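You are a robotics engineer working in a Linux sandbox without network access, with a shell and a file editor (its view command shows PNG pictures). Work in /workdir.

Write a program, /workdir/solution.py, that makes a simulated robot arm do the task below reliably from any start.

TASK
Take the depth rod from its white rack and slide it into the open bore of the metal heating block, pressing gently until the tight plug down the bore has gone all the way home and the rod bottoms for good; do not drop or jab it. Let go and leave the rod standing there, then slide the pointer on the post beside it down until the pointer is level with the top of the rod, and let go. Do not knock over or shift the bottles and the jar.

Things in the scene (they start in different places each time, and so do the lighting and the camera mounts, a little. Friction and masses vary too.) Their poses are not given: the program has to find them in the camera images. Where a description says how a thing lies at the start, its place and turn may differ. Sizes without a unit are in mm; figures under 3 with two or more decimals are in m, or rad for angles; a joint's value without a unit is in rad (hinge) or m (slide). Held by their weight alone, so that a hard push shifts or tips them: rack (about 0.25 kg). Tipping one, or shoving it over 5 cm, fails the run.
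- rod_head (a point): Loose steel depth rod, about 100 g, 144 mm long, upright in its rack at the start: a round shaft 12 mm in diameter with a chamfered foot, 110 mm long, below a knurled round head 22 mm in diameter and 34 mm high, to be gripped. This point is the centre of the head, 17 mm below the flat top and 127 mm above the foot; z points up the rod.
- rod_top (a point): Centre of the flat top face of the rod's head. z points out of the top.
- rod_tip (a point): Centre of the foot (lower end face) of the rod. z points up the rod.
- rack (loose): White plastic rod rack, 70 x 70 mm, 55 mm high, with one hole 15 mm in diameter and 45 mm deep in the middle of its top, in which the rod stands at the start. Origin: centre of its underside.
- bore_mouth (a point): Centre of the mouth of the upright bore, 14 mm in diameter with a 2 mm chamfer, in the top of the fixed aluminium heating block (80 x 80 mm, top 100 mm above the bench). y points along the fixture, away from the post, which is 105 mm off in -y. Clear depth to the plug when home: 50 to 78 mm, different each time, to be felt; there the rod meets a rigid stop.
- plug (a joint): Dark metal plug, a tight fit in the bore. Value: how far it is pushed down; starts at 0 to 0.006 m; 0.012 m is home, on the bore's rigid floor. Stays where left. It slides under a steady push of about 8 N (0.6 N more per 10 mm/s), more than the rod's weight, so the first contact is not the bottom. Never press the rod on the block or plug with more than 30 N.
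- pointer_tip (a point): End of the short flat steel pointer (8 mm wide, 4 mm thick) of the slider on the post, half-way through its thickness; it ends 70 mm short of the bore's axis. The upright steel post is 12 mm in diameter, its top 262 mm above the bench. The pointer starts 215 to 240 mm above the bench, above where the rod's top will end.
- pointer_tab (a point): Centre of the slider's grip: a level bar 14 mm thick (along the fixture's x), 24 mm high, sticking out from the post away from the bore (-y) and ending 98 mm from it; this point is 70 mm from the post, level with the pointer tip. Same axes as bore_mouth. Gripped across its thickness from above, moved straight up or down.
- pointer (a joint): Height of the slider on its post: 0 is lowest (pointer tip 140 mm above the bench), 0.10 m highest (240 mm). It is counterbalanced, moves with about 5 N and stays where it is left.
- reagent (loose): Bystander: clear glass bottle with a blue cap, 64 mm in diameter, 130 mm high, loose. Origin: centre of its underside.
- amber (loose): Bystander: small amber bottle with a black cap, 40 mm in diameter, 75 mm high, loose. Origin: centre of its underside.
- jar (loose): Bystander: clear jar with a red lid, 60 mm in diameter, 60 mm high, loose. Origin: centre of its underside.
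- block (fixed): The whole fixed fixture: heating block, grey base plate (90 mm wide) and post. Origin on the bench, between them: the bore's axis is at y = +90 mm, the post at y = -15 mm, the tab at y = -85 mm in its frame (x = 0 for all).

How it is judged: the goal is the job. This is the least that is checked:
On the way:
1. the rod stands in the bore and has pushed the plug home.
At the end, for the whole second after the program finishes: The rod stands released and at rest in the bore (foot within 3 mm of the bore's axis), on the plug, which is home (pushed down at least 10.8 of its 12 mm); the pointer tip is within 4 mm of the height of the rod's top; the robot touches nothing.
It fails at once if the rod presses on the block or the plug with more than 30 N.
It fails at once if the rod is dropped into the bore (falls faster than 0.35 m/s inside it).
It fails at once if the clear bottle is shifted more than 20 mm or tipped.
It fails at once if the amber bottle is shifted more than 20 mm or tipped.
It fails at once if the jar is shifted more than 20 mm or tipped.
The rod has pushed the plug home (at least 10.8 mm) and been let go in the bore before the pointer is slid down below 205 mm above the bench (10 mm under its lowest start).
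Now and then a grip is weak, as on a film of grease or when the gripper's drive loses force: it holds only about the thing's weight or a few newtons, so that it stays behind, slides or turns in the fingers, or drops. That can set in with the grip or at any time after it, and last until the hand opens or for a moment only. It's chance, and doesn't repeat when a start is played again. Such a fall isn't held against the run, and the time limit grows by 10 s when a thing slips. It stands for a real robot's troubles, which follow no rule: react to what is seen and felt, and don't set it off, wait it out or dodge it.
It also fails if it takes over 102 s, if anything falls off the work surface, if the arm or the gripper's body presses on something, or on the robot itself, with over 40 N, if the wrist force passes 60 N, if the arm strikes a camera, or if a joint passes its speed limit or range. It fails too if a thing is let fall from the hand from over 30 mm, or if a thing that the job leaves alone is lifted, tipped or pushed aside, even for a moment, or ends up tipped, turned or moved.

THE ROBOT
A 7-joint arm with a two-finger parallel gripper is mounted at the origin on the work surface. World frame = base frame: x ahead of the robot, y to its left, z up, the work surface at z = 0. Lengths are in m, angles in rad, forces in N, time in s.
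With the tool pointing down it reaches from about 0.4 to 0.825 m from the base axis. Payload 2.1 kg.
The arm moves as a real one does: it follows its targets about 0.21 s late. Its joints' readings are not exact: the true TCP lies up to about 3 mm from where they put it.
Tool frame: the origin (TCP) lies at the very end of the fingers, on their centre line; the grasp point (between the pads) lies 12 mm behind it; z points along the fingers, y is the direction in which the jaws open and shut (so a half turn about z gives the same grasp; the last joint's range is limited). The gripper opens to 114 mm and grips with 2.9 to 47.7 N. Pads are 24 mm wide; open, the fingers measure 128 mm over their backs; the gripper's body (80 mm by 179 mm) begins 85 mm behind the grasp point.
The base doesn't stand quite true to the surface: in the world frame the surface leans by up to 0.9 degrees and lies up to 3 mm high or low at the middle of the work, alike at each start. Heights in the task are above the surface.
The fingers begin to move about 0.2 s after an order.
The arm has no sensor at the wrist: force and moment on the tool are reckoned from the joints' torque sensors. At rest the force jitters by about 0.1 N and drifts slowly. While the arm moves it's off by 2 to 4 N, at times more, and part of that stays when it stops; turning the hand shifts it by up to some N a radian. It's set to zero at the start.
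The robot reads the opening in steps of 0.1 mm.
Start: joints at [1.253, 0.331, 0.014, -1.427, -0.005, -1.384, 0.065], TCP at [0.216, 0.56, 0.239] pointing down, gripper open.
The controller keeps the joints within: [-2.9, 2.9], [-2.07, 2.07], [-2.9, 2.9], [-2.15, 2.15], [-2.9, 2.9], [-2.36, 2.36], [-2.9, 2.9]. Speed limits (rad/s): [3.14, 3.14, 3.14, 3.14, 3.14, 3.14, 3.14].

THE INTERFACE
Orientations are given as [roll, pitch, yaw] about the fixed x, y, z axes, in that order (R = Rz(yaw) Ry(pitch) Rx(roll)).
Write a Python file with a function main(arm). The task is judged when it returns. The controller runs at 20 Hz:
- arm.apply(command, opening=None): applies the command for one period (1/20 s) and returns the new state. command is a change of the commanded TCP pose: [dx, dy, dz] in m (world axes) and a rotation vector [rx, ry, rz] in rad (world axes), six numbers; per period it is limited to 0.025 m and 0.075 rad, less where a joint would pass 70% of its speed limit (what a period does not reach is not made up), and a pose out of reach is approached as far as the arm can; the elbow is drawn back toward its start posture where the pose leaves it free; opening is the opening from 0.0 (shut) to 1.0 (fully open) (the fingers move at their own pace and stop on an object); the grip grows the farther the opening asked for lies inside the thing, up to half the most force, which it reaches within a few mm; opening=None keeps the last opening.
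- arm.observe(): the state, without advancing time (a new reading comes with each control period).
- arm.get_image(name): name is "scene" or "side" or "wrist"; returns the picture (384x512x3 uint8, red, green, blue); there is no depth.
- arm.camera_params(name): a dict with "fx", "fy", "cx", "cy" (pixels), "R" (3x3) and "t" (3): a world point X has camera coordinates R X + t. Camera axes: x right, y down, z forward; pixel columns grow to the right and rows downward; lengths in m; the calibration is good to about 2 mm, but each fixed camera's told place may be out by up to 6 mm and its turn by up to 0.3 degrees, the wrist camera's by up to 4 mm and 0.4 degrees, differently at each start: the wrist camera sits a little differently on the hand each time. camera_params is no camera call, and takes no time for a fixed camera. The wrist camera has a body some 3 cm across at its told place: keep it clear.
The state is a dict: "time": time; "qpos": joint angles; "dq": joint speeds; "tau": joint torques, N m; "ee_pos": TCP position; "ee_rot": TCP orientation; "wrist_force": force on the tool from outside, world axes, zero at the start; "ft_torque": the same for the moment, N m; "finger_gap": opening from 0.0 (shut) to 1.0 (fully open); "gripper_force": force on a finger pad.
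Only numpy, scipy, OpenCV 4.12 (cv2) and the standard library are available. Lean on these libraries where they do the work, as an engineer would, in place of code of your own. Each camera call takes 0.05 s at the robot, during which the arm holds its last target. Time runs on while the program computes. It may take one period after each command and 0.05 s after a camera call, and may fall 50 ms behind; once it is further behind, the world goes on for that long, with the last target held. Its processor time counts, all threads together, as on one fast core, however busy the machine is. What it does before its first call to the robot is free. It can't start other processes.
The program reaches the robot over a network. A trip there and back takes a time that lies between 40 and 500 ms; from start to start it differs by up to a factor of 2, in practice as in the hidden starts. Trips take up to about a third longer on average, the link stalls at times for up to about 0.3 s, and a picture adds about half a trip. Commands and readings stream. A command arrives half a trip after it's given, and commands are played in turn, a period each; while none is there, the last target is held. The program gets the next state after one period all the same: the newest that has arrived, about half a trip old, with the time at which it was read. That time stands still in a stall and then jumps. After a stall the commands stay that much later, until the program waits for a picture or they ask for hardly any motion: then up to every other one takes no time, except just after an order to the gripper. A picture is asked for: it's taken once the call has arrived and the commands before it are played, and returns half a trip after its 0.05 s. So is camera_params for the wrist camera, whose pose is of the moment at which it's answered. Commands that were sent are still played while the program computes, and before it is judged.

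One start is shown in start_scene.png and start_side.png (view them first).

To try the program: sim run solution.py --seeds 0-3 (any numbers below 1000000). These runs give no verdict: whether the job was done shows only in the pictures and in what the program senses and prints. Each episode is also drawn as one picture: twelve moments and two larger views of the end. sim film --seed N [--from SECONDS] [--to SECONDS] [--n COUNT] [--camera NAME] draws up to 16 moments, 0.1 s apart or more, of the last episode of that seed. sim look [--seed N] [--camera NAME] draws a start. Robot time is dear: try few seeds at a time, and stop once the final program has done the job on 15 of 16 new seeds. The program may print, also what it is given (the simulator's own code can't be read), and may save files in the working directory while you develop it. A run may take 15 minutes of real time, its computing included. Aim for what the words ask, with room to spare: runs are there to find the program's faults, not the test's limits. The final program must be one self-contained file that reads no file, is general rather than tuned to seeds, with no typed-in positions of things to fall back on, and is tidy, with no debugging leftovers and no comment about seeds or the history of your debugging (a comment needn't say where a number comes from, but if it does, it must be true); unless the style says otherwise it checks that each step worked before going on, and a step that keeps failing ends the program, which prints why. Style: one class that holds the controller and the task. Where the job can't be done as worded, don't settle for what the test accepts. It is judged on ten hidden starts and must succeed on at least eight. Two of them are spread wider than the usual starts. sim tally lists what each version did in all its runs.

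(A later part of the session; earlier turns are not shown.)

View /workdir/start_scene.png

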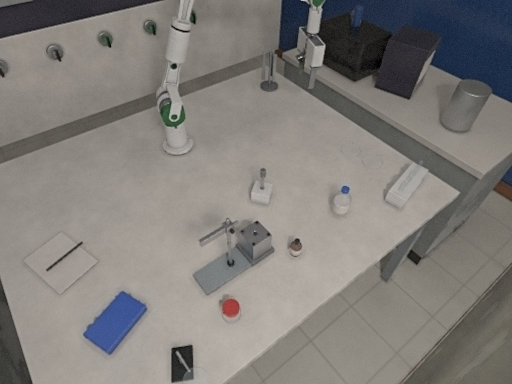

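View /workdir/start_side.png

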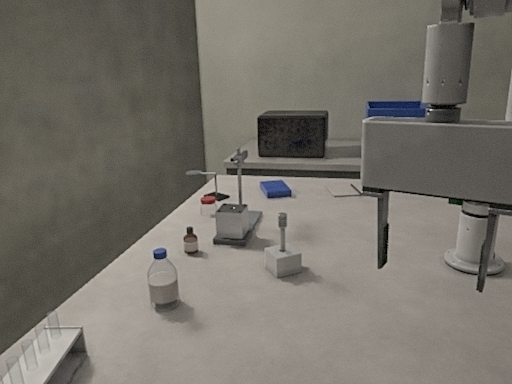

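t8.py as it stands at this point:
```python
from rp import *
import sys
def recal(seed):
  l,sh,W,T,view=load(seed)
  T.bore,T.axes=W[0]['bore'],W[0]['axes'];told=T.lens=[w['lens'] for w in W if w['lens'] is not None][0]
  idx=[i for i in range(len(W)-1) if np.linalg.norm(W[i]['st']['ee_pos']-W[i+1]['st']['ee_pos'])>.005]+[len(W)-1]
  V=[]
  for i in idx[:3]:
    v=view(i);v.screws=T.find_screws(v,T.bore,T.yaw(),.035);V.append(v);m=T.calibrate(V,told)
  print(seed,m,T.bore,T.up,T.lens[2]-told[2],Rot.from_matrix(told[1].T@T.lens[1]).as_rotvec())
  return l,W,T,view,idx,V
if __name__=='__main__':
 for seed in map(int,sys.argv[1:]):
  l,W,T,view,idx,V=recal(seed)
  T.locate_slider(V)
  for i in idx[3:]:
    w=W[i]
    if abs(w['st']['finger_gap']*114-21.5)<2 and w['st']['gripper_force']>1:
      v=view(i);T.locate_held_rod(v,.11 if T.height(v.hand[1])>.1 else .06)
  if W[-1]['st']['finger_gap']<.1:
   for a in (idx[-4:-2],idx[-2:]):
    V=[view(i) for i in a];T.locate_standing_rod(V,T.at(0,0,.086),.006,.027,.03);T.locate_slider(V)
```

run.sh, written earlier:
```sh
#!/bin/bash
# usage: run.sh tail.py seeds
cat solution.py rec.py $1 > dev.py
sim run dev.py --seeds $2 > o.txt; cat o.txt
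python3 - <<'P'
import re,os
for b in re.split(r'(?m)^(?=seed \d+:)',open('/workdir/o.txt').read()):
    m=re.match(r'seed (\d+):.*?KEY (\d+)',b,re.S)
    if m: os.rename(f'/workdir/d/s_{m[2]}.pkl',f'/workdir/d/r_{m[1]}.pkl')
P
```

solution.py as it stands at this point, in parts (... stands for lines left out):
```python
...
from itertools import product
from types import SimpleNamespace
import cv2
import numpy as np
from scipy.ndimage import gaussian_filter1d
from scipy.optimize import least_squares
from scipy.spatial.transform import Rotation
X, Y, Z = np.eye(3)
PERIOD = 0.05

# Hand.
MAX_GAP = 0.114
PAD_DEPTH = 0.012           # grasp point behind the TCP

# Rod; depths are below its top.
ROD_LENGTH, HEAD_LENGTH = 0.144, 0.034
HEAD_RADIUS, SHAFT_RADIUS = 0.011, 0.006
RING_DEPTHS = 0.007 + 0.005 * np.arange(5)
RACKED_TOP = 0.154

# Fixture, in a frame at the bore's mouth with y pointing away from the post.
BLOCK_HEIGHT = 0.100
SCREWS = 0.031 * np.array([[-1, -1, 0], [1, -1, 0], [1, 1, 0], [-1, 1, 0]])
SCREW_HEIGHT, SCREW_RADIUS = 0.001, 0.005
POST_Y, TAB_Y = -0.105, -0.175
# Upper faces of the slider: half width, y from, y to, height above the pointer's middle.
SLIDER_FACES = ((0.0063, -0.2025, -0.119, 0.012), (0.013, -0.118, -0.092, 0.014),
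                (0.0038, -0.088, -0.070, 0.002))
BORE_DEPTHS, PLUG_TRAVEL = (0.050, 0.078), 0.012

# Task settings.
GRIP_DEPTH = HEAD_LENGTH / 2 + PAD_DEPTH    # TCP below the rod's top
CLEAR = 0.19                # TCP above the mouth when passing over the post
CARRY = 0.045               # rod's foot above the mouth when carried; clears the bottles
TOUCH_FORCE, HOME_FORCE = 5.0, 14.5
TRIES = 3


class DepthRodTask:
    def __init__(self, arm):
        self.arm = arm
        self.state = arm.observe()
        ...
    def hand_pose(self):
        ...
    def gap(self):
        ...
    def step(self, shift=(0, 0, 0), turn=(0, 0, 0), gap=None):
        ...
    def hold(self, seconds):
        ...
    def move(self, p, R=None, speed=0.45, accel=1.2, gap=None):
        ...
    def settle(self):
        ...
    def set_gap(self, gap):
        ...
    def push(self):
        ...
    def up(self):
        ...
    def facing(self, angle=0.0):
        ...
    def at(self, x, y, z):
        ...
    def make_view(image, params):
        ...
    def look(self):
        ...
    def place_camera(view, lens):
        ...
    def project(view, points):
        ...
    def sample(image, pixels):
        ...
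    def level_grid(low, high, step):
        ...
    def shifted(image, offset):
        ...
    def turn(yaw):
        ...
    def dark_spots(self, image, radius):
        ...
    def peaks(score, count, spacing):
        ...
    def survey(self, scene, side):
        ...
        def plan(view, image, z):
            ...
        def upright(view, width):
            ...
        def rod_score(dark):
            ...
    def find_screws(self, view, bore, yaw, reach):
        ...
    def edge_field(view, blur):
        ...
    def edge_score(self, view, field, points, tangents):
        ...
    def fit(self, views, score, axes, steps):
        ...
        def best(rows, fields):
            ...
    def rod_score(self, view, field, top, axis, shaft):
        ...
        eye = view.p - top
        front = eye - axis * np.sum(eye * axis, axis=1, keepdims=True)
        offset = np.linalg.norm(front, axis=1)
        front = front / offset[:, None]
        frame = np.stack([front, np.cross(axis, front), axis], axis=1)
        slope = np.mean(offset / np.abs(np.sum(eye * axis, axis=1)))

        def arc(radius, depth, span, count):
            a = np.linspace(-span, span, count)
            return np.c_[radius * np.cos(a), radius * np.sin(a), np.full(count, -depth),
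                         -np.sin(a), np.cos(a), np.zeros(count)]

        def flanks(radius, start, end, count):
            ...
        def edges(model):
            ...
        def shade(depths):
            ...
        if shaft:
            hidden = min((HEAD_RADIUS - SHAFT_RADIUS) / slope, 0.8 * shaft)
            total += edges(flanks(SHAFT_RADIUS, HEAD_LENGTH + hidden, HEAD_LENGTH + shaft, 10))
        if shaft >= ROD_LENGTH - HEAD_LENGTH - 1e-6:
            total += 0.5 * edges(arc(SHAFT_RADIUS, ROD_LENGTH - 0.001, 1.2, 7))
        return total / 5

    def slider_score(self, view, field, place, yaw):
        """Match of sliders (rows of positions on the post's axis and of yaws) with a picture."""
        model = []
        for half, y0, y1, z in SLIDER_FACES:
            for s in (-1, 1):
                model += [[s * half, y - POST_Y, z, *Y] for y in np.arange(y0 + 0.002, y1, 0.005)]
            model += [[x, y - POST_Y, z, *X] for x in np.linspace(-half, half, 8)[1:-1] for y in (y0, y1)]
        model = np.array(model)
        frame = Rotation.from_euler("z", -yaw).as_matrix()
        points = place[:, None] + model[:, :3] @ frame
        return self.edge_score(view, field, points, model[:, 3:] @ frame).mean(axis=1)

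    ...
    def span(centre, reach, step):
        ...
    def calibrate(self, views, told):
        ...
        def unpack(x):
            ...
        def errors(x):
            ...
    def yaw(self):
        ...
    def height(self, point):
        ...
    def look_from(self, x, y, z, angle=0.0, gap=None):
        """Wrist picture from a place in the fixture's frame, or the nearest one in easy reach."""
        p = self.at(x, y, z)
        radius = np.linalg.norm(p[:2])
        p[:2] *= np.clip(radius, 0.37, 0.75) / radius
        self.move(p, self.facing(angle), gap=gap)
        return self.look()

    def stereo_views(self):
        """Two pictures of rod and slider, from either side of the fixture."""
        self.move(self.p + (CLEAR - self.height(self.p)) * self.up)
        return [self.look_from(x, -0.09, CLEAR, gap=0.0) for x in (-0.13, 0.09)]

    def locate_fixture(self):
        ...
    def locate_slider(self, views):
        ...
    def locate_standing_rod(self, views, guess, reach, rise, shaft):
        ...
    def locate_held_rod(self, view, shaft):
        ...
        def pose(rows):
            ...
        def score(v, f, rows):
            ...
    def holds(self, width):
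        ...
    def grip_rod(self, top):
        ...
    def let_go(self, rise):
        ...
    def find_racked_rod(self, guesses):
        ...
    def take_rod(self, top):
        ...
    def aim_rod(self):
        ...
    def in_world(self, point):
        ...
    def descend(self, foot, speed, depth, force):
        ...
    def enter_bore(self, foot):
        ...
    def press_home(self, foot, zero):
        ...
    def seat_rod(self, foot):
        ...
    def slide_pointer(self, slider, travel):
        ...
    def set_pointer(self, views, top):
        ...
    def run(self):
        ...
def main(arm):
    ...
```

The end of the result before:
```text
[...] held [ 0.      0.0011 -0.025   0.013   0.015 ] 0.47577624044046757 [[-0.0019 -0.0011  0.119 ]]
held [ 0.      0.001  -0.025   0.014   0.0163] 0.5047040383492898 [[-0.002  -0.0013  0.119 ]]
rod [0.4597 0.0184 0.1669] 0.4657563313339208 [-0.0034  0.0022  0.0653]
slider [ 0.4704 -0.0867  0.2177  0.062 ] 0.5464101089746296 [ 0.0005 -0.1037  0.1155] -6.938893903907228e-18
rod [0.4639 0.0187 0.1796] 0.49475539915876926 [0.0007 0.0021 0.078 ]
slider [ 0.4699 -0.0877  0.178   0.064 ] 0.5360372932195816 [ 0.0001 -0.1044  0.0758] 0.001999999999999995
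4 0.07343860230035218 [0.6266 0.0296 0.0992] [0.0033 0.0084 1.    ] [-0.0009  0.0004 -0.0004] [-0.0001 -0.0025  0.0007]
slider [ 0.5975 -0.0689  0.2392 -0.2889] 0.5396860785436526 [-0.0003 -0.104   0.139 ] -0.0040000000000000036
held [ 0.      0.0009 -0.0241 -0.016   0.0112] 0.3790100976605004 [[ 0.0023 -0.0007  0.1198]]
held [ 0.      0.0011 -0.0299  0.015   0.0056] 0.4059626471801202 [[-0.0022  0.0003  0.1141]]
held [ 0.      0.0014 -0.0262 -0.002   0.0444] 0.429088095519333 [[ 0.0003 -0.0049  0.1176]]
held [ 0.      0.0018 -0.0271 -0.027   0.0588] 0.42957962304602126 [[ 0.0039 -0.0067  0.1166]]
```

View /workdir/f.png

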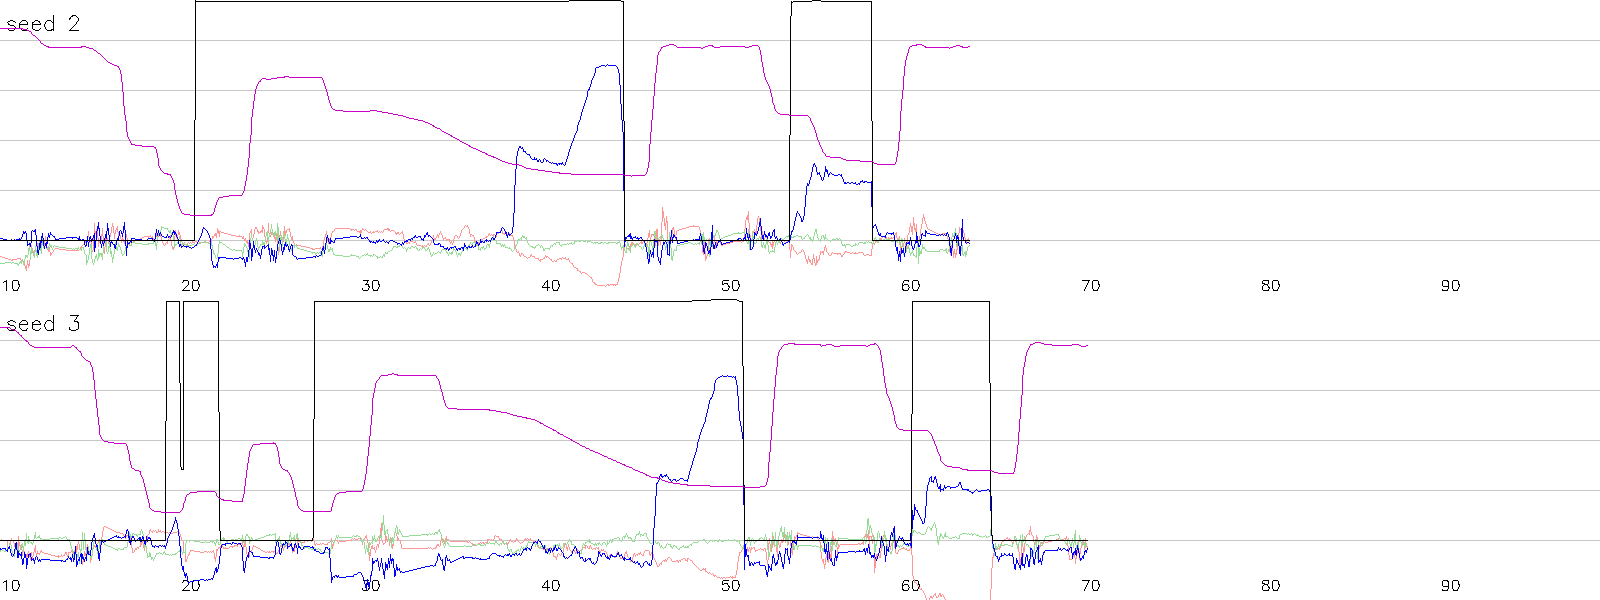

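```bash
cd /workdir; cat > t9.py <<'E'
from t8 import *
out=[]
for seed in map(int,sys.argv[1:]):
  l,W,T,view,idx,V=recal(seed)
  for a in (idx[-4:-2],idx[-2:]):
    V=[view(i) for i in a];top=T.locate_standing_rod(V,T.at(0,0,.086),.006,.027,.03)
    for blur in (1.5,.7):
      F=[T.edge_field(v,blur) for v in V];pr=[]
      for h in np.arange(.06,.11,.002):
        rows=T.bore+np.array(list(product(T.span(0,.006,.0005),T.span(0,.006,.0005),[h])))@T.axes.T
        pr.append(np.mean([T.rod_score(v,f,rows,np.tile(T.up,(len(rows),1)),.03) for v,f in zip(V,F)],0).max())
      print(np.int32(np.array(pr)*100))
    for i,v in zip(a,V):
      u,w=T.project(v,T.at(0,0,.06)).astype(int);t=np.linspace(0,6.28,20)
      I=cv2.resize(cv2.copyMakeBorder(W[i]['im'],50,50,50,50,0)[w:w+100,u:u+100,::-1],None,fx=5,fy=5,interpolation=cv2.INTER_CUBIC)
      for q in (T.project(v,top+.0104*np.c_[np.cos(t),np.sin(t),0*t])-[u-50,w-50]+.5)*5-.5: cv2.circle(I,tuple(int(round(x)) for x in q),1,(0,0,255),-1)
      out.append(cv2.convertScaleAbs(I,alpha=1.4))
cv2.imwrite('m.png',np.vstack([np.hstack(out[i:i+4]) for i in range(0,len(out),4)]))
E
python3 t9.py 2 3
```

View /workdir/m.png

```text
2 0.04306325722062535 [ 0.5638 -0.0157  0.1011] [-0.004   0.0082  1.    ] [ 0.0015 -0.0009  0.0004] [ 0.0009 -0.0026 -0.    ]
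rod [ 0.5647 -0.0135  0.1586] 0.3993156945226257 [0.0006 0.002  0.0575]
[39 38 36 35 36 37 38 39 39 37 36 36 36 37 38 38 35 32 30 27 26 25 22 23 20]
[38 36 34 33 35 36 36 37 38 36 34 33 36 37 38 38 35 32 30 27 27 26 23 23 19]
rod [ 0.5594 -0.0122  0.1764] 0.38582608819857256 [-0.0047  0.0016  0.0753]
[38 37 35 34 35 36 37 39 39 37 35 36 36 37 38 38 35 32 30 26 25 23 22 21 21]
[38 36 33 33 33 36 36 37 38 38 35 34 34 36 37 37 35 31 29 27 25 25 23 21 20]
3 0.05612111612870413 [0.4632 0.0161 0.1016] [0.0023 0.0058 1.    ] [-0.0006  0.      0.0006] [ 0.0013 -0.0006  0.0009]
rod [0.4597 0.0184 0.1669] 0.4657563313339208 [-0.0034  0.0022  0.0653]
[44 45 45 45 45 45 45 45 46 45 42 41 37 34 32 31 29 28 28 28 27 27 26 26 23]
[43 44 45 45 44 43 43 44 45 45 44 40 37 36 34 34 31 30 29 29 29 28 28 27 24]
rod [0.4639 0.0187 0.1796] 0.49475539915876926 [0.0007 0.0021 0.078 ]
[43 43 44 44 44 45 46 47 47 47 43 42 38 34 33 30 29 29 29 28 29 29 27 28 24]
[42 43 43 43 43 45 46 47 48 48 46 44 40 37 35 33 31 30 29 29 29 29 28 28 23]
```

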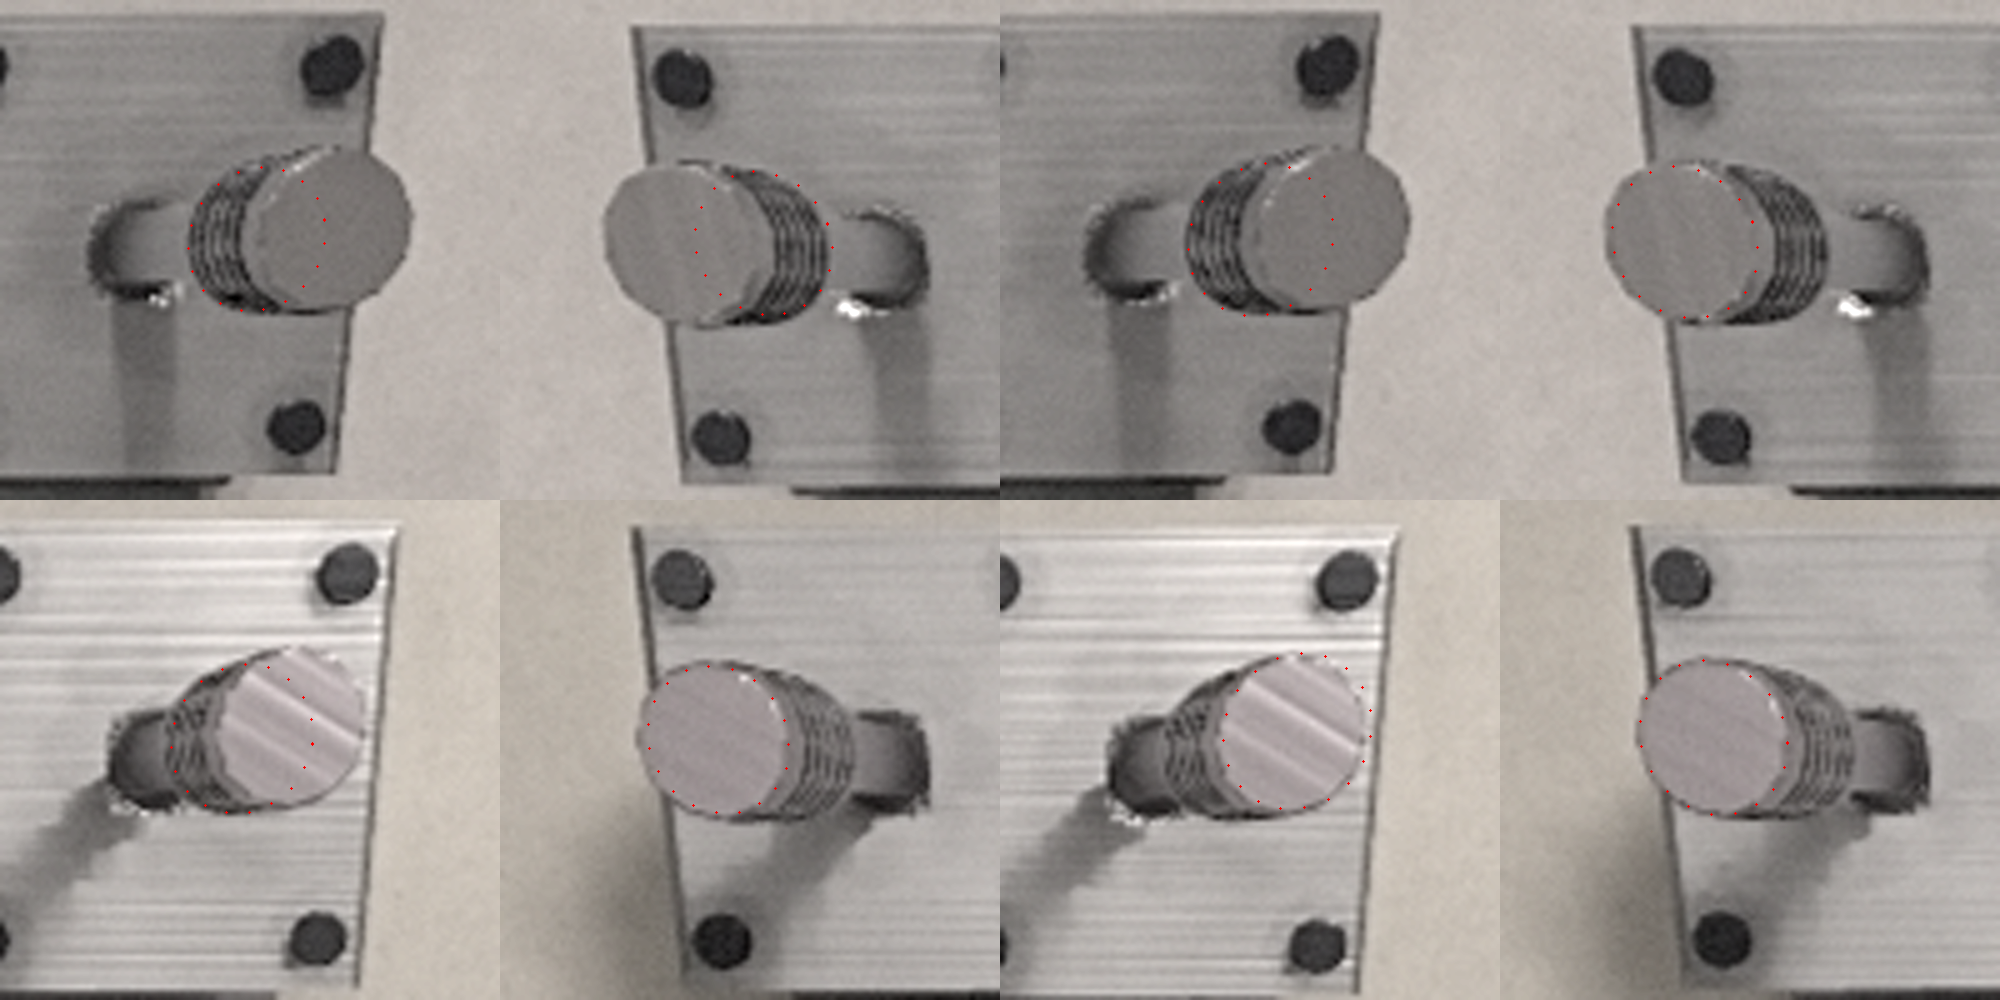

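```bash
cd /workdir; python3 - <<'E'
s=open('solution.py').read()
a=s.index("        def arc(radius");b=s.index("    def slider_score(")
s=s[:a]+'''        def arc(radius, depth, start, end, count, back=0.0):
            a = np.linspace(start, end, count)
            return np.c_[radius * np.cos(a) - back, radius * np.sin(a), np.full(count, -depth),
                         -np.sin(a), np.cos(a), np.zeros(count)]

        def flanks(radius, start, end, count):
            c = min(radius / offset.mean(), 0.9)
            return np.array([[radius * c, s * radius * np.sqrt(1 - c * c), -d, 0, 0, 1]
                             for s in (-1, 1) for d in np.linspace(start, end, count)])

        def bands(depths):
            return np.vstack([arc(HEAD_RADIUS, d, -0.8, 0.8, 4) for d in depths])

        def edges(model):
            points = top[:, None] + model[:, :3] @ frame
            return self.edge_score(view, field, points, model[:, 3:] @ frame).mean(axis=1)

        def shade(model):
            return self.sample(view.log, self.project(view, top[:, None] + model[:, :3] @ frame))

        rings, between = shade(bands(RING_DEPTHS)), shade(bands(RING_DEPTHS - 0.0025))
        face = np.vstack([arc(HEAD_RADIUS, 0, -0.8, 0.8, 4, back) for back in (0.003, 0.006, 0.009)])
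        total = (2 * edges(arc(RIM_RADIUS, 0.0005, 1.6, 2 * np.pi - 1.6, 14))
                 + edges(flanks(HEAD_RADIUS, 0.003, HEAD_LENGTH - 0.005, 4))
                 + edges(bands(RING_DEPTHS)) - edges(face)
                 + np.tanh((between - rings) / 0.3).mean(axis=1))
        if shaft:
            hidden = min((HEAD_RADIUS - SHAFT_RADIUS) / slope, 0.8 * shaft)
            total += edges(flanks(SHAFT_RADIUS, HEAD_LENGTH + hidden, HEAD_LENGTH + shaft, 8))
        if shaft > 0.1:
            total += 0.5 * edges(arc(SHAFT_RADIUS, ROD_LENGTH - 0.001, -1.2, 1.2, 7))
        return total / 5

'''+s[b:]
s=s.replace("HEAD_RADIUS, SHAFT_RADIUS = 0.011, 0.006","HEAD_RADIUS, RIM_RADIUS, SHAFT_RADIUS = 0.011, 0.0107, 0.006")
open('solution.py','w').write(s)
E
python3 t9.py 2 3; python3 t8.py 2 3 4 | grep held
```

View /workdir/m.png

```text
2 0.04306325722062535 [ 0.5638 -0.0157  0.1011] [-0.004   0.0082  1.    ] [ 0.0015 -0.0009  0.0004] [ 0.0009 -0.0026 -0.    ]
rod [ 0.5642 -0.0126  0.1906] 0.47180924042756256 [0.0001 0.0025 0.0895]
[26 25 25 27 28 32 33 36 36 37 38 37 37 40 44 45 45 44 39 36 33 30 27 25 22]
[27 26 26 26 28 33 33 37 38 38 37 37 35 39 44 46 43 41 38 34 33 29 26 24 22]
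rod [ 0.5642 -0.0137  0.1906] 0.475962146320701 [0.0004 0.0014 0.0895]
[26 25 25 26 26 31 33 34 35 36 35 35 37 38 42 44 44 41 37 34 32 29 26 23 22]
[28 27 26 26 26 31 32 35 37 37 36 36 36 37 42 46 42 38 36 33 33 28 25 23 20]
3 0.05612111612870413 [0.4632 0.0161 0.1016] [0.0023 0.0058 1.    ] [-0.0006  0.      0.0006] [ 0.0013 -0.0006  0.0009]
rod [0.4639 0.0196 0.1804] 0.4941394634309473 [0.0007 0.003  0.0788]
[41 42 43 43 43 43 43 43 46 47 47 46 44 42 40 39 37 35 32 29 27 26 25 25 25]
[40 42 43 44 44 45 44 42 45 48 47 46 44 43 42 40 39 37 34 30 29 27 27 26 25]
rod [0.4639 0.0186 0.1804] 0.5367116891871067 [0.0006 0.002  0.0788]
[39 40 41 42 42 43 44 45 48 50 49 47 46 44 40 38 36 34 31 29 29 28 27 27 25]
[38 38 39 42 43 43 44 46 50 53 51 50 47 44 42 39 38 35 32 29 30 29 28 28 25]
held [ 0.     -0.0001 -0.0265  0.008  -0.0044] 0.604783531982273 [[-0.0012  0.0006  0.1175]]
held [ 0.     -0.0001 -0.0259  0.02    0.0031] 0.6230372336955405 [[-0.0029 -0.0005  0.1181]]
held [ 0.      0.     -0.0262  0.011  -0.0019] 0.6467957758672207 [[-0.0016  0.0003  0.1177]]
held [ 0.      0.001  -0.023   0.012   0.0025] 0.5283662016480208 [[-0.0017  0.0006  0.121 ]]
held [ 0.      0.0006 -0.025   0.012  -0.0013] 0.600308907209737 [[-0.0017  0.0008  0.119 ]]
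held [ 0.      0.0008 -0.025   0.017   0.0013] 0.5701388789782144 [[-0.0024  0.0006  0.119 ]]
held [ 0.      0.001  -0.0252  0.014   0.0087] 0.6077590855643449 [[-0.002  -0.0003  0.1187]]
held [ 0.      0.0006 -0.0239 -0.007  -0.0088] 0.5495285194276062 [[0.001  0.0018 0.1201]]
held [ 0.      0.002  -0.0295  0.019   0.0256] 0.49832649240750104 [[-0.0027 -0.0017  0.1144]]
held [ 0.      0.0016 -0.026  -0.022   0.0394] 0.49355924969999815 [[ 0.0032 -0.0041  0.1179]]
held [ 0.      0.0016 -0.0261 -0.003   0.0588] 0.5058257693716063 [[ 0.0004 -0.0069  0.1176]]
```

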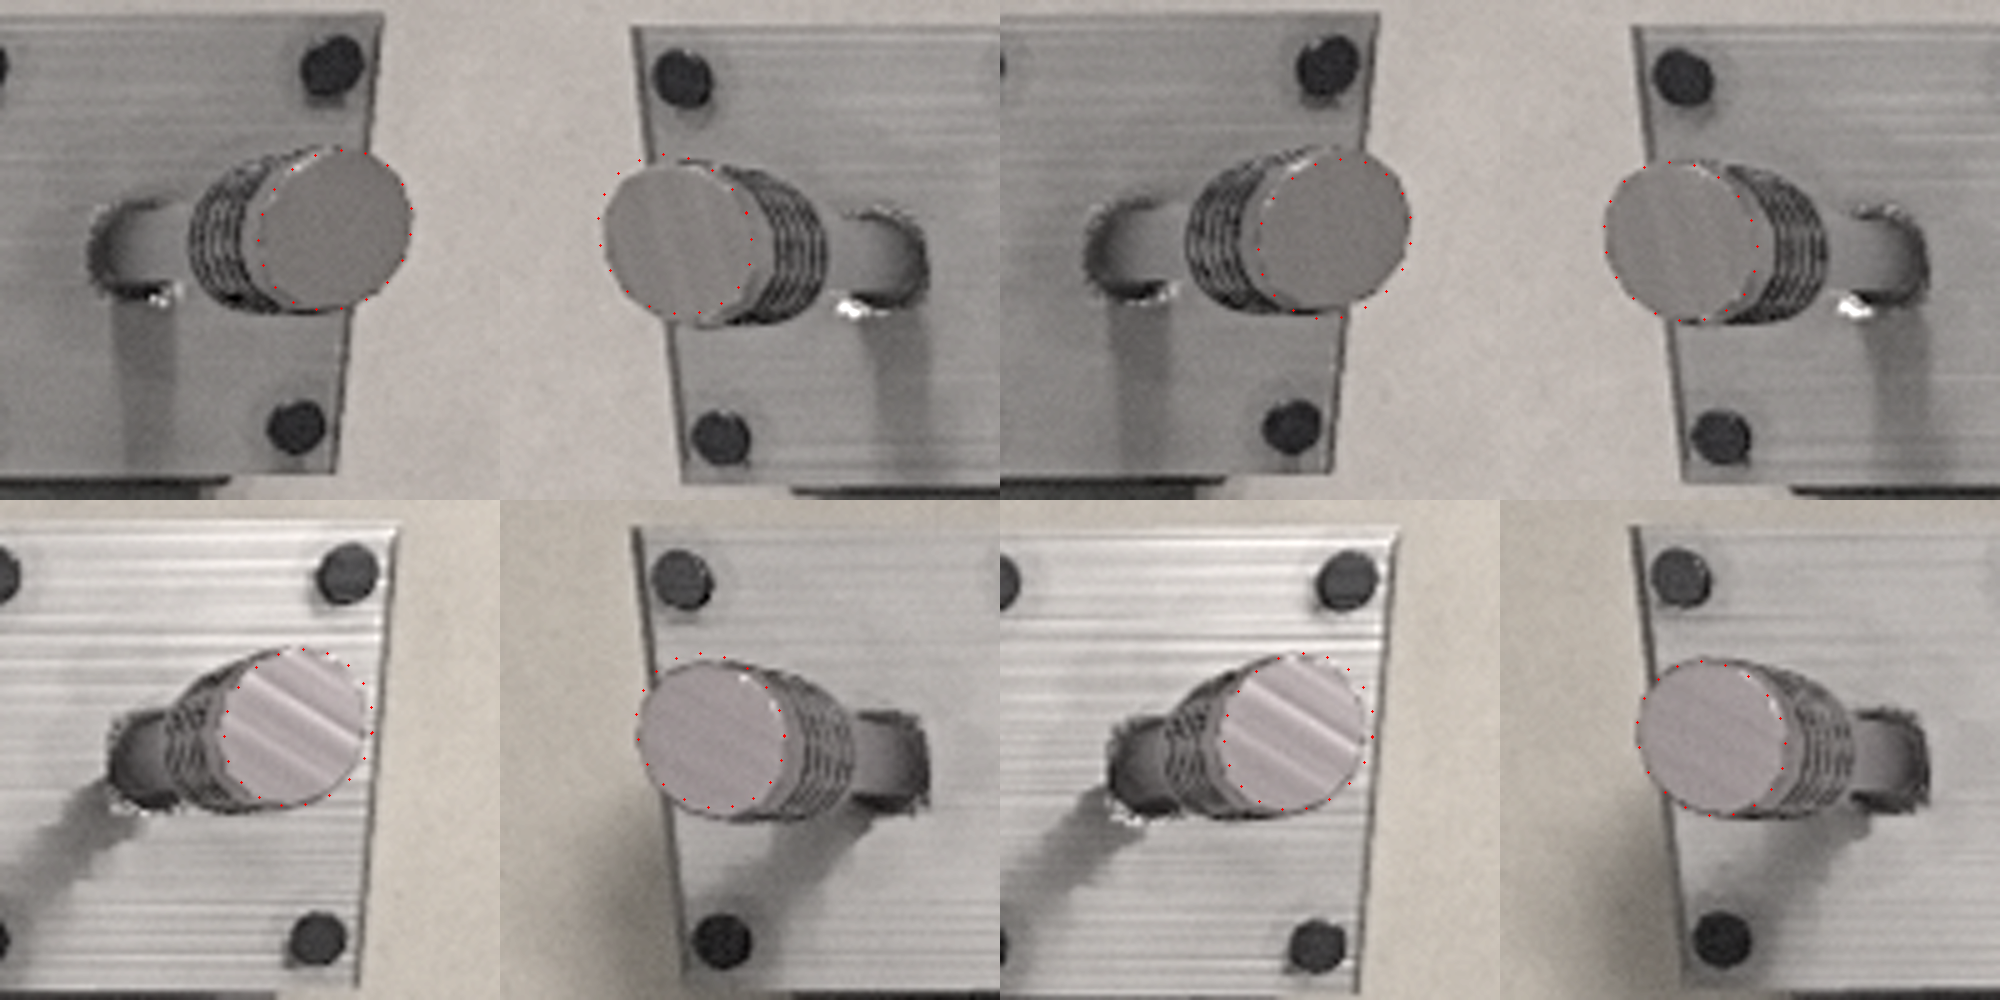

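```bash
cd /workdir; python3 - <<'E'
s=open('solution.py').read()
s=s[:s.index("    def stereo_views(")]
s+='''    def drift(self, view):
        """How far the block appears, in this picture, from its calibrated place."""
        offsets = []
        for i, pixel in self.find_screws(view, self.bore, self.yaw(), 0.006).items():
            screw = self.at(*SCREWS[i] + SCREW_HEIGHT * Z)
            ray = view.R @ np.linalg.solve(view.K, np.r_[pixel, 1])
            offsets.append(view.p + ray * ((screw - view.p) @ self.up) / (ray @ self.up) - screw)
        print("drift", len(offsets), np.median(offsets, axis=0) if offsets else "") #DBG
        return np.median(offsets, axis=0) if len(offsets) >= 2 else np.zeros(3)

    def stereo_views(self):
        """Two pictures of rod and slider, from either side, both registered on the block."""
        self.rise_clear()
        views = [self.look_from(x, -0.09, CLEAR, gap=0.0) for x in (-0.13, 0.09)]
        for view in views:
            view.p = view.p - self.drift(view)
        return views

    def locate_fixture(self):
        """Refine the fixture's pose from close by; the post shows how it leans."""
        views, told = [], None
        for place in ((0.0, -0.05, 0.25, 0), (0.0, -0.05, 0.21, -1.3), (0.04, -0.09, CLEAR, 0),
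                      (-0.08, -0.08, 0.22, 0), (0.0, -0.03, 0.23, -1.0)):
            view = self.look_from(*place)
            told = told or self.lens
            view.screws = self.find_screws(view, self.bore, self.yaw(), 0.035)
            if len(view.screws) < 3:
                print("few screws", len(view.screws)) #DBG
                continue
            views.append(view)
            if self.calibrate(views, told) < 0.5 and len(views) >= 3:
                post = self.locate_slider(views) - self.at(0, POST_Y, 0)
                self.axes = self.swing(self.up, post) @ self.axes
                print("fixture", self.bore, self.yaw(), self.up, self.lens[2]-told[2], self.state["time"]) #DBG
                return
        raise RuntimeError("the block's screws cannot be made out")

    def locate_slider(self, views):
        """Point of the post's axis that is level with the pointer."""
        post, yaw = self.at(0, POST_Y, 0.09), self.yaw()
        found, match = self.fit(
            views, lambda v, f, rows: self.slider_score(v, f, rows[:, :3], rows[:, 3]),
            [self.span(post[0], 0.003, 0.0015), self.span(post[1], 0.003, 0.0015),
             self.span(post[2], 0.056, 0.002), [yaw]], [0.001, 0.001, 0.002, 0.008])
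        print("slider", round(match,2), (found[:3]-self.bore)@self.axes, round(found[3]-yaw,4)) #DBG
        if match < MIN_MATCH:
            raise RuntimeError("the slider cannot be made out")
        return found[:3]

    def locate_standing_rod(self, views, guess, reach, rise):
        """Top of an upright rod within reach (sideways) and rise (in height) of a guess, or None."""
        found, match = self.fit(
            views, lambda v, f, rows: self.rod_score(v, f, rows, np.tile(self.up, (len(rows), 1)), 0.03),
            [self.span(guess[0], reach, 0.0015), self.span(guess[1], reach, 0.0015),
             self.span(guess[2], rise, 0.002)], [0.001, 0.001, 0.002 if rise else 0])
        print("rod", round(match,2), (found-self.bore)@self.axes, found-guess) #DBG
        return found if match > MIN_MATCH else None

    def locate_held_rod(self, view, foot_in_sight=False):
        """Foot and axis, in the tool frame, of the rod between the fingers.

        One picture cannot tell a shift across the pads from a slide along them; the head was
        gripped on the pads' centre line, so its x is taken as zero.
        """
        R, p = view.hand
        shaft = ROD_LENGTH - HEAD_LENGTH if foot_in_sight else 0.04

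        def pose(rows):
            axis = np.c_[rows[:, 2:], -np.ones(len(rows))]
            return np.c_[np.zeros(len(rows)), rows[:, :2]], axis / np.linalg.norm(axis, axis=1, keepdims=True)

        def score(v, f, rows):
            top, axis = pose(rows)
            return self.rod_score(v, f, top @ R.T + p, axis @ R.T, shaft) - 0.25 * np.abs(axis[:, 0])

        found, match = self.fit(
            [view], score,
            [self.span(0, 0.001, 0.001), self.span(-GRIP_DEPTH, 0.024, 0.001),
             self.span(0, 0.08 * foot_in_sight, 0.01), self.span(0, 0.015, 0.015)],
            [0.0005, 0.001, 0.008, 0.005])
        (top,), (axis,) = pose(found[None])
        print("held", round(match,2), found, top-axis*ROD_LENGTH, round(self.state["time"],1)) #DBG
        return top - ROD_LENGTH * axis, axis

    # ------------------------------------------------------------------- the rod

    def holds(self, width=2 * HEAD_RADIUS):
        return abs(self.gap() - width) < 0.004

    def depth(self, foot):
        """How far the held rod's foot is below the mouth."""
        R, p = self.hand_pose()
        return -self.height(p + R @ foot)

    def descend(self, foot, speed, depth, force):
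        """Lower the held rod until its foot is at depth; True if a force reading stopped it first."""
        readings, time = [], None
        while self.depth(foot) < depth and self.holds():
            readings.append(self.push())
            if np.mean(readings[-2:]) > force or self.lead() > MAX_LEAD:
                return True
            # No new reading means a stalled link: do not push on blind.
            fresh, time = self.state["time"] != time, self.state["time"]
            self.step(-speed * PERIOD * fresh * self.up)
        return False

    def grip_rod(self, top):
        """Close the fingers on the head; returns the force reading from just before."""
        self.move(top + 0.012 * self.up, self.facing(), gap=0.05)
        self.hold(0.3)
        self.move(top - GRIP_DEPTH * self.up, speed=0.1)
        self.hold(0.5)
        zero = self.push()
        self.set_gap(0.0)
        return zero

    def find_racked_rod(self, guesses):
        for guess in guesses:
            guess = guess + (RACKED_TOP - BLOCK_HEIGHT - self.height(guess)) * Z
            self.rise_clear()
            self.move(guess + (CLEAR - self.height(guess)) * Z, self.facing(), gap=0.08)
            self.move(guess + 0.04 * Z)
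            top = self.locate_standing_rod([self.look()], guess, 0.027, 0)
            if top is not None:
                return top
        return None

    def take_rod(self, top):
        """Grip the rod and check, while its foot is still in the rack, that it comes along."""
        for _ in range(TRIES):
            zero = self.grip_rod(top)
            if self.holds():
                self.move(self.p + 0.02 * self.up, speed=0.08)
                foot, _ = self.locate_held_rod(self.look())
                if self.holds() and self.state["gripper_force"] > FIRM_GRIP and foot[2] < FOOT[2] + 0.008:
                    return foot
                self.descend(foot, 0.008, ROD_LENGTH - self.height(top), zero + TOUCH_FORCE)
            print("the rod did not come along; gripping again")
            self.set_gap(0.08)
            self.move(top + 0.04 * self.up)
            top = self.locate_standing_rod([self.look()], top, 0.015, 0)
            if top is None:
                break
        raise RuntimeError("the rod cannot be taken from its rack")

    def carry_rod(self, foot):
        """Carry the rod over the bore; returns the wrist picture from there."""
        hover = CARRY + foot[2]
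        self.move(self.p + (hover - self.height(self.p)) * self.up, speed=0.25)
        self.move(self.at(0, 0, hover), self.facing(), speed=0.3)
        return self.look()

    def aim_rod(self, view):
        """Bring the rod upright to just over the mouth, against which its foot shows best."""
        for _ in range(TRIES + 2):
            foot, axis = self.locate_held_rod(view, foot_in_sight=True)
            R, p = view.hand
            target = self.at(0, 0, HOVER) + self.drift(view)
            miss = target - (p + R @ foot)
            near = np.linalg.norm(miss) < 0.01
            leans = near and np.linalg.norm(np.cross(R @ axis, self.up)) > 0.03
            swing = self.swing(R @ axis, self.up) if leans else np.eye(3)
            print("miss", miss, leans) #DBG
            self.move(self.p + target - (p + swing @ R @ foot), swing @ self.R, speed=0.1)
            if np.linalg.norm(miss) < 0.003 and not leans:
                return foot
            view = self.look()
            if not self.holds():
                return foot
        raise RuntimeError("the rod cannot be lined up with the bore")

    def insert_rod(self, view):
        """Feel the rod into the bore and down to the plug; returns its foot and the free force reading."""
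        for _ in range(TRIES):
            foot = self.aim_rod(view)
            self.hold(0.3)
            zero = self.push()
            if not self.descend(foot, 0.004, 0.003, zero + TOUCH_FORCE + 1):
                self.descend(foot, 0.008, 0.025, zero + TOUCH_FORCE + 1)
                zero += np.clip(self.push() - zero, -2, 2)
                self.descend(foot, 0.008, BORE_DEPTHS[1], zero + TOUCH_FORCE)
                return foot, zero
            print("the rod caught on the mouth; aiming again")
            self.move(self.p + (HOVER + self.lead() + self.depth(foot)) * self.up)
            view = self.look()
        raise RuntimeError("the rod does not enter the bore")

    def press_home(self, foot, zero):
        """Press slowly until the rod stands firm against well over the plug's sliding force.

        False if the hand travels on instead, because the rod slides in the fingers.
        """
        deepest = BORE_DEPTHS[1] + 0.005
        for _ in range(2 * TRIES):
            limit = min(self.depth(foot) + PLUG_TRAVEL + 0.004, deepest)
            print('press from',self.depth(foot),self.state['time']) #DBG
            if self.descend(foot, 0.0025, limit, zero + HOME_FORCE):
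                self.hold(1.0)
                print('press',self.state['time'],self.depth(foot),self.push()-zero,'kin top',ROD_LENGTH-self.depth(foot)) #DBG
                if self.push() > zero + HOME_FORCE:
                    return True
            elif limit == deepest or not self.holds() or self.locate_held_rod(self.look())[0][2] < foot[2] - 0.004:
                return False
        return False

    def seat_rod(self, guesses):
        """Take the rod, push the plug home and let go. Returns the last pictures and the rod's top."""
        top, in_bore = self.find_racked_rod(guesses), False
        if top is None:
            raise RuntimeError("the rod is not to be seen in its rack")
        for _ in range(TRIES + 1):
            if in_bore:
                self.move(self.at(0, 0, CLEAR), gap=0.05)
                foot, zero = FOOT, self.grip_rod(top)
            else:
                view = self.carry_rod(self.take_rod(top))
                if self.holds():
                    foot, zero = self.insert_rod(view)
                else:
                    print("the rod has dropped; looking for it")
                    top = self.find_racked_rod([top])
                    if top is not None:
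                        continue
            home = self.holds() and self.press_home(foot, zero)
            if self.holds():
                self.move(self.p + self.lead() * self.up)
                self.hold(0.2)
            self.set_gap(0.045)
            views = self.stereo_views()
            top, in_bore = self.locate_standing_rod(views, self.at(0, 0, 0.086), 0.006, 0.026), True
            if top is None:
                raise RuntimeError("the rod has been lost")
            if home and ROD_LENGTH - self.height(top) > BORE_DEPTHS[0] - 0.003:
                return views, top
            print("the rod has not bottomed; gripping again")
        raise RuntimeError("the plug cannot be pushed home")

    # --------------------------------------------------------------- the pointer

    def slide_pointer(self, slider, travel):
        """Grip the tab, move it up by travel (down if negative) and let go."""
        tab = slider + self.axes @ (0, TAB_Y - POST_Y, 0)
        self.move(tab + (CLEAR - self.height(tab)) * self.up, self.facing(), gap=0.045)
        self.move(tab + 0.02 * self.up, speed=0.25)
        self.move(tab - 0.01 * self.up, speed=0.1)
        self.hold(0.5)
        self.set_gap(0.0)
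        if self.holds(TAB_WIDTH):
            goal = self.height(self.hand_pose()[1]) + travel
            self.move(self.p + travel * self.up, speed=0.06)
            # The arm gives under the slider's drag: make up what it fell short.
            for _ in range(TRIES):
                self.settle()
                short = goal - self.height(self.hand_pose()[1])
                print('short',round(short,4),self.state['wrist_force'],self.state['time']) #DBG
                if abs(short) < 0.0006:
                    break
                self.move(self.p + np.clip(short, -0.004, 0.004) * self.up)
        self.set_gap(0.045)

    def set_pointer(self, views, top):
        slider = self.locate_slider(views)
        for _ in range(TRIES):
            self.slide_pointer(slider, self.height(top) - self.height(slider))
            views = self.stereo_views()
            slider = self.locate_slider(views)
            self.locate_standing_rod(views, top, 0.003, 0.02) #DBG
            error = self.height(slider) - self.height(top)
            if abs(error) < 0.002:
                self.dbg = top, slider #DBG
                return error
            print(f"the pointer is {error * 1e3:+.1f} mm off; gripping again")
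        raise RuntimeError("the pointer cannot be set")

    def run(self):
        fixed = [self.make_view(self.arm.get_image(name), self.arm.camera_params(name))
                 for name in ("scene", "side")]
        self.bore, yaw, guesses = self.survey(*fixed)
        self.axes = self.turn(yaw)
        self.locate_fixture()
        views, top = self.seat_rod(guesses)
        error = self.set_pointer(views, top)
        print(f"done: rod {(ROD_LENGTH - self.height(top)) * 1e3:.1f} mm deep, "
              f"pointer {error * 1e3:+.1f} mm from its top")


def main(arm):
    try:
        DepthRodTask(arm).run()
    except RuntimeError as reason:
        print(f"stopped: {reason}")
'''
s=s.replace('''    @property
    def up(''','''    def lead(self):
        """How far the commanded pose is below the hand's."""
        return float((self.hand_pose()[1] - self.p) @ self.up)

    def rise_clear(self):
        if self.height(self.p) < CLEAR - 0.005:
            self.move(self.p + (CLEAR - self.height(self.p)) * self.up)

    @staticmethod
    def swing(source, target):
        """Shortest rotation that turns one direction into another."""
        return Rotation.align_vectors([target], [source])[0].as_matrix()

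    @property
    def up(''')
s=s.replace("TOUCH_FORCE, HOME_FORCE = 5.0, 14.5\n",'''HOVER = 0.005               # the same when aimed
TOUCH_FORCE = 5.0           # on the rod: it has met something
HOME_FORCE = 14.5           # on the rod: far more than the sliding plug can bear
MAX_LEAD = 0.012            # the hand lagging its target by this much is blocked
FIRM_GRIP = 15.0            # on a pad
MIN_MATCH = 0.3             # least score at which an outline counts as seen
''').replace("CLEAR = 0.19 ","FOOT = (ROD_LENGTH - GRIP_DEPTH) * Z        # its foot in the tool frame when so gripped\nCLEAR = 0.19 ").replace("POST_Y, TAB_Y = -0.105, -0.175","POST_Y, TAB_Y, TAB_WIDTH = -0.105, -0.175, 0.014")
open('solution.py','w').write(s)
E
cat > tail2.py <<'E'
np.set_printoptions(precision=4,suppress=True,linewidth=160)
def touch(T,p):
    T.move(p+(.175-T.height(p))*T.up,T.facing(),gap=0);T.move(p+.005*T.up,speed=.2);T.hold(1.0);f0=T.push();z0=T.height(T.p)
    while T.push()-f0<2.2 and z0-T.height(T.p)<.012: T.step(-.0001*T.up)
    z=T.height(T.hand_pose()[1]);T.move(T.p+(.175-T.height(T.p))*T.up);return z
def main(arm):
    r=Rec(arm);T=r.task=DepthRodTask(r)
    try:
        T.run();print('T',T.state['time']);top,sl=T.dbg
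        T.move(T.at(0,0,.19));a=touch(T,top);b=touch(T,sl+T.axes@(0,.034,.002))-.002
        print('TOUCH rod %.1f (vision %.1f) pointer %.1f (vision %.1f) true error %.1f'%(a*1e3,T.height(top)*1e3,b*1e3,T.height(sl)*1e3,(b-a)*1e3))
    except RuntimeError as e: print('stopped',e)
    finally: r.save()
E
./run.sh tail2.py 4-7
```

```text
seed 4: ran (75.54 s, 1.52 s of it while the program computed)
  peaks (forces smoothed over 0.04 s; joint_speed as a share of its limit): {'wrist_N': 15.11, 'joint_speed': 0.42}
  printed:
    slider 0.61 [-0.0002 -0.1029  0.14  ] 0.0
    fixture [0.6265 0.0298 0.099 ] -0.28450928223401784 [0.0072 0.0181 0.9998] [-0.0006  0.0002 -0.0004] 12.5583
    rod 0.52 [-0.1241  0.1211  0.054 ] [ 0.0018 -0.0022  0.    ]
    held 0.5 [ 0.     -0.0257 -0.037  -0.0175] [0.0053 0.0025 0.1181] 20.2
    held 0.52 [ 0.0001 -0.025  -0.008  -0.01  ] [0.0012 0.0015 0.119 ] 23.3
    drift 4 [ 0.0012 -0.0004 -0.    ]
    miss [-0.0014 -0.002  -0.039 ] False
    held 0.54 [ 0.0001 -0.0257 -0.04   -0.015 ] [0.0058 0.0023 0.1181] 25.2
    drift 4 [ 0.001 -0.    -0.   ]
    miss [-0.0017 -0.0036 -0.0005] True
    held 0.51 [-0.0001 -0.0251 -0.017  -0.015 ] [0.0024 0.0021 0.1188] 26.6
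    drift 4 [ 0.0009  0.0003 -0.    ]
    miss [0.001  0.0027 0.0002] False
    press from 0.059752964051097424 37.2
    press 43.0 0.06977120518811354 16.94775371033573 kin top 0.07422879481188645
    drift 4 [-0.0005  0.0014 -0.    ]
    drift 4 [-0.0003 -0.0006  0.    ]
    rod 0.47 [-0.0006 -0.0009  0.078 ] [-0.0009 -0.0009 -0.008 ]
    slider 0.63 [-0.0004 -0.1052  0.138 ] 0.0
    short -0.0026 [-3.4106  2.9423  5.671 ] 55.5917
    short -0.0001 [-2.8207  2.4689  5.53  ] 56.4583
    drift 4 [-0.0013  0.0045 -0.0001]
    drift 4 [-0.0005 -0.0006  0.    ]
    slider 0.61 [-0.0001 -0.1044  0.0793] 0.006
    rod 0.49 [-0.0005 -0.0009  0.0785] [0.0001 0.     0.0005]
    done: rod 66.0 mm deep, pointer +1.3 mm from its top
    T 62.2917
    TOUCH rod 80.7 (vision 78.0) pointer 80.0 (vision 79.3) true error -0.6
    KEY 159763532
seed 5: ran (82.73 s, 1.43 s of it while the program computed)
  peaks (forces smoothed over 0.04 s; joint_speed as a share of its limit): {'wrist_N': 16.32, 'joint_speed': 0.41}
  printed:
    slider 0.63 [-0.0002 -0.1043  0.136 ] -0.008
    fixture [0.5608 0.0995 0.0998] -0.14911426515002363 [0.0015 0.0145 0.9999] [-0.0024 -0.0009 -0.0001] 12.5083
    rod 0.58 [-0.1216  0.1076  0.0541] [-0.0034  0.0068  0.    ]
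    held 0.58 [-0.0004 -0.0067 -0.001  -0.0106] [0.0001 0.0012 0.1372] 20.3
    the rod did not come along; gripping again
    rod 0.53 [-0.1219  0.1065  0.0541] [-0.0005 -0.001   0.    ]
    held 0.5 [-0.0003 -0.0261 -0.016  -0.0038] [0.0023 0.0003 0.1179] 27.7
    held 0.6 [-0.0001 -0.0257 -0.003   0.0031] [ 0.0004 -0.0005  0.1182] 30.9
    drift 4 [ 0.0003 -0.0001  0.    ]
    miss [-0.0002 -0.0015 -0.0393] False
    held 0.63 [-0.0001 -0.0256 -0.004   0.0025] [ 0.0006 -0.0005  0.1184] 32.9
    drift 4 [ 0.0001  0.0002 -0.    ]
    miss [0.0006 0.0006 0.0006] False
    press from 0.046476638417543854 42.5917
    press 48.2417 0.058347993230217984 17.1624992951577 kin top 0.085652006769782
    drift 4 [-0.0007  0.0006 -0.    ]
    drift 4 [-0.0005 -0.0002  0.    ]
    rod 0.5 [0.0012 0.0006 0.0903] [0.0012 0.0005 0.0042]
    slider 0.58 [ 0.0001 -0.1044  0.137 ] 0.004
    short -0.0036 [-3.822   0.5256  6.9871] 60.3333
    short -0.0 [-4.0632  0.1655  7.0034] 61.2083
    drift 4 [-0.0011  0.0011 -0.    ]
    drift 4 [-0.0007 -0.0001  0.    ]
    slider 0.55 [ 0.0001 -0.1051  0.0902] 0.002
    rod 0.51 [0.0004 0.0005 0.088 ] [-0.0008  0.     -0.0023]
    done: rod 53.7 mm deep, pointer -0.0 mm from its top
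    T 67.275
    TOUCH rod 89.3 (vision 90.3) pointer 90.2 (vision 90.2) true error 1.0
    KEY 159085509
seed 6: ran (79.47 s, 1.34 s of it while the program computed)
  peaks (forces smoothed over 0.04 s; joint_speed as a share of its limit): {'wrist_N': 18.1, 'joint_speed': 0.42}
  printed:
    slider 0.59 [ 0.0007 -0.1042  0.137 ] 0.0
    fixture [0.5166 0.0656 0.1032] -0.08205178733884179 [0.0058 0.0164 0.9998] [ 0.0002 -0.0003  0.0011] 12.75
    rod 0.65 [0.0232 0.2099 0.054 ] [-0.0007 -0.0002  0.    ]
    held 0.67 [ 0.0008 -0.028  -0.005   0.0037] [0.0007 0.0002 0.116 ] 20.9
    held 0.71 [ 0.001  -0.0287 -0.      0.005 ] [0.     0.0003 0.1152] 24.3
    drift 4 [ 0.0001  0.0002 -0.    ]
    miss [-0.0008 -0.0005 -0.0407] False
    held 0.74 [ 0.0008 -0.0284 -0.003  -0.0031] [0.0004 0.0013 0.1156] 26.4
    drift 4 [ 0.0006  0.0003 -0.    ]
    miss [-0.0002 -0.0003  0.0007] False
    press from 0.05375019740892284 36.5917
    press 42.6917 0.06645579788173275 17.110408621641227 kin top 0.07754420211826724
    drift 4 [-0.0008  0.0014 -0.    ]
    drift 4 [-0.0005 -0.0004  0.    ]
    rod 0.44 [-0.0016 -0.0002  0.0767] [-0.0016 -0.0003 -0.0093]
    slider 0.52 [ 0.     -0.1041  0.1368] -0.0
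    short -0.003 [-6.6118  0.709   6.0264] 55.275
    short -0.0001 [-7.5468  0.9596  6.4139] 56.0917
    drift 4 [-0.0009  0.0015 -0.    ]
    drift 4 [-0.0007 -0.0003  0.    ]
    slider 0.5 [-0.0005 -0.1051  0.076 ] 0.006
    rod 0.46 [-0.0015 -0.0006  0.0767] [ 0.     -0.0004 -0.    ]
    done: rod 67.3 mm deep, pointer -0.7 mm from its top
    T 62.6833
    TOUCH rod 77.1 (vision 76.7) pointer 73.0 (vision 76.0) true error -4.0
    KEY 159136065
seed 7: ran (76.63 s, 1.35 s of it while the program computed)
  peaks (forces smoothed over 0.04 s; joint_speed as a share of its limit): {'wrist_N': 16.54, 'joint_speed': 0.41}
  printed:
    slider 0.57 [ 0.0008 -0.1041  0.131 ] -0.003
    fixture [0.6712 0.0697 0.1017] -0.18359485567274056 [0.0063 0.0186 0.9998] [0.0002 0.0012 0.0007] 12.6
    rod 0.67 [-0.1641  0.1185  0.0539] [ 0.0059 -0.0069  0.    ]
    held 0.62 [ 0.0001 -0.0277  0.003   0.0056] [-0.0004 -0.0007  0.1162] 20.8
    held 0.59 [ 0.0001 -0.0281 -0.007   0.0038] [ 0.001  -0.0004  0.1159] 24.1
    drift 4 [ 0.0007 -0.0001 -0.    ]
    miss [-0.     -0.0021 -0.0402] False
    held 0.62 [-0.0001 -0.0276 -0.001   0.0038] [ 0.0001 -0.0006  0.1164] 26.1
    drift 4 [ 0.0005  0.0003 -0.    ]
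    miss [0.0007 0.0014 0.0007] False
    press from 0.06048115938596735 37.0
    press 41.65 0.06817847030276503 16.239093116719133 kin top 0.07582152969723496
    drift 4 [-0.0002  0.0011 -0.    ]
    drift 4 [-0.0006 -0.0004  0.    ]
    rod 0.51 [ 0.0006 -0.0001  0.077 ] [ 0.0005 -0.0004 -0.009 ]
    slider 0.57 [-0.0004 -0.105   0.1293] 0.0
    short -0.0021 [-6.9246  1.4789  6.1063] 53.7
    short -0.0 [-6.5267  1.6     5.875 ] 54.5333
    drift 4 [ 0.0003  0.0019 -0.    ]
    drift 4 [-0.0007 -0.0004  0.    ]
    slider 0.56 [ 0.0003 -0.1047  0.0775] -0.001
    rod 0.51 [ 0.0006 -0.0002  0.0767] [ 0.     -0.0001 -0.0003]
    done: rod 67.0 mm deep, pointer +0.5 mm from its top
    T 60.4167
    TOUCH rod 76.5 (vision 77.0) pointer 76.4 (vision 77.5) true error -0.1
    KEY 156874033
seed 4 drawn, picture: /workdir/pics/film_47_4.png
seed 5 drawn, picture: /workdir/pics/film_47_5.png
seed 6 drawn, picture: /workdir/pics/film_47_6.png
seed 7 drawn, picture: /workdir/pics/film_47_7.png
4 run
```

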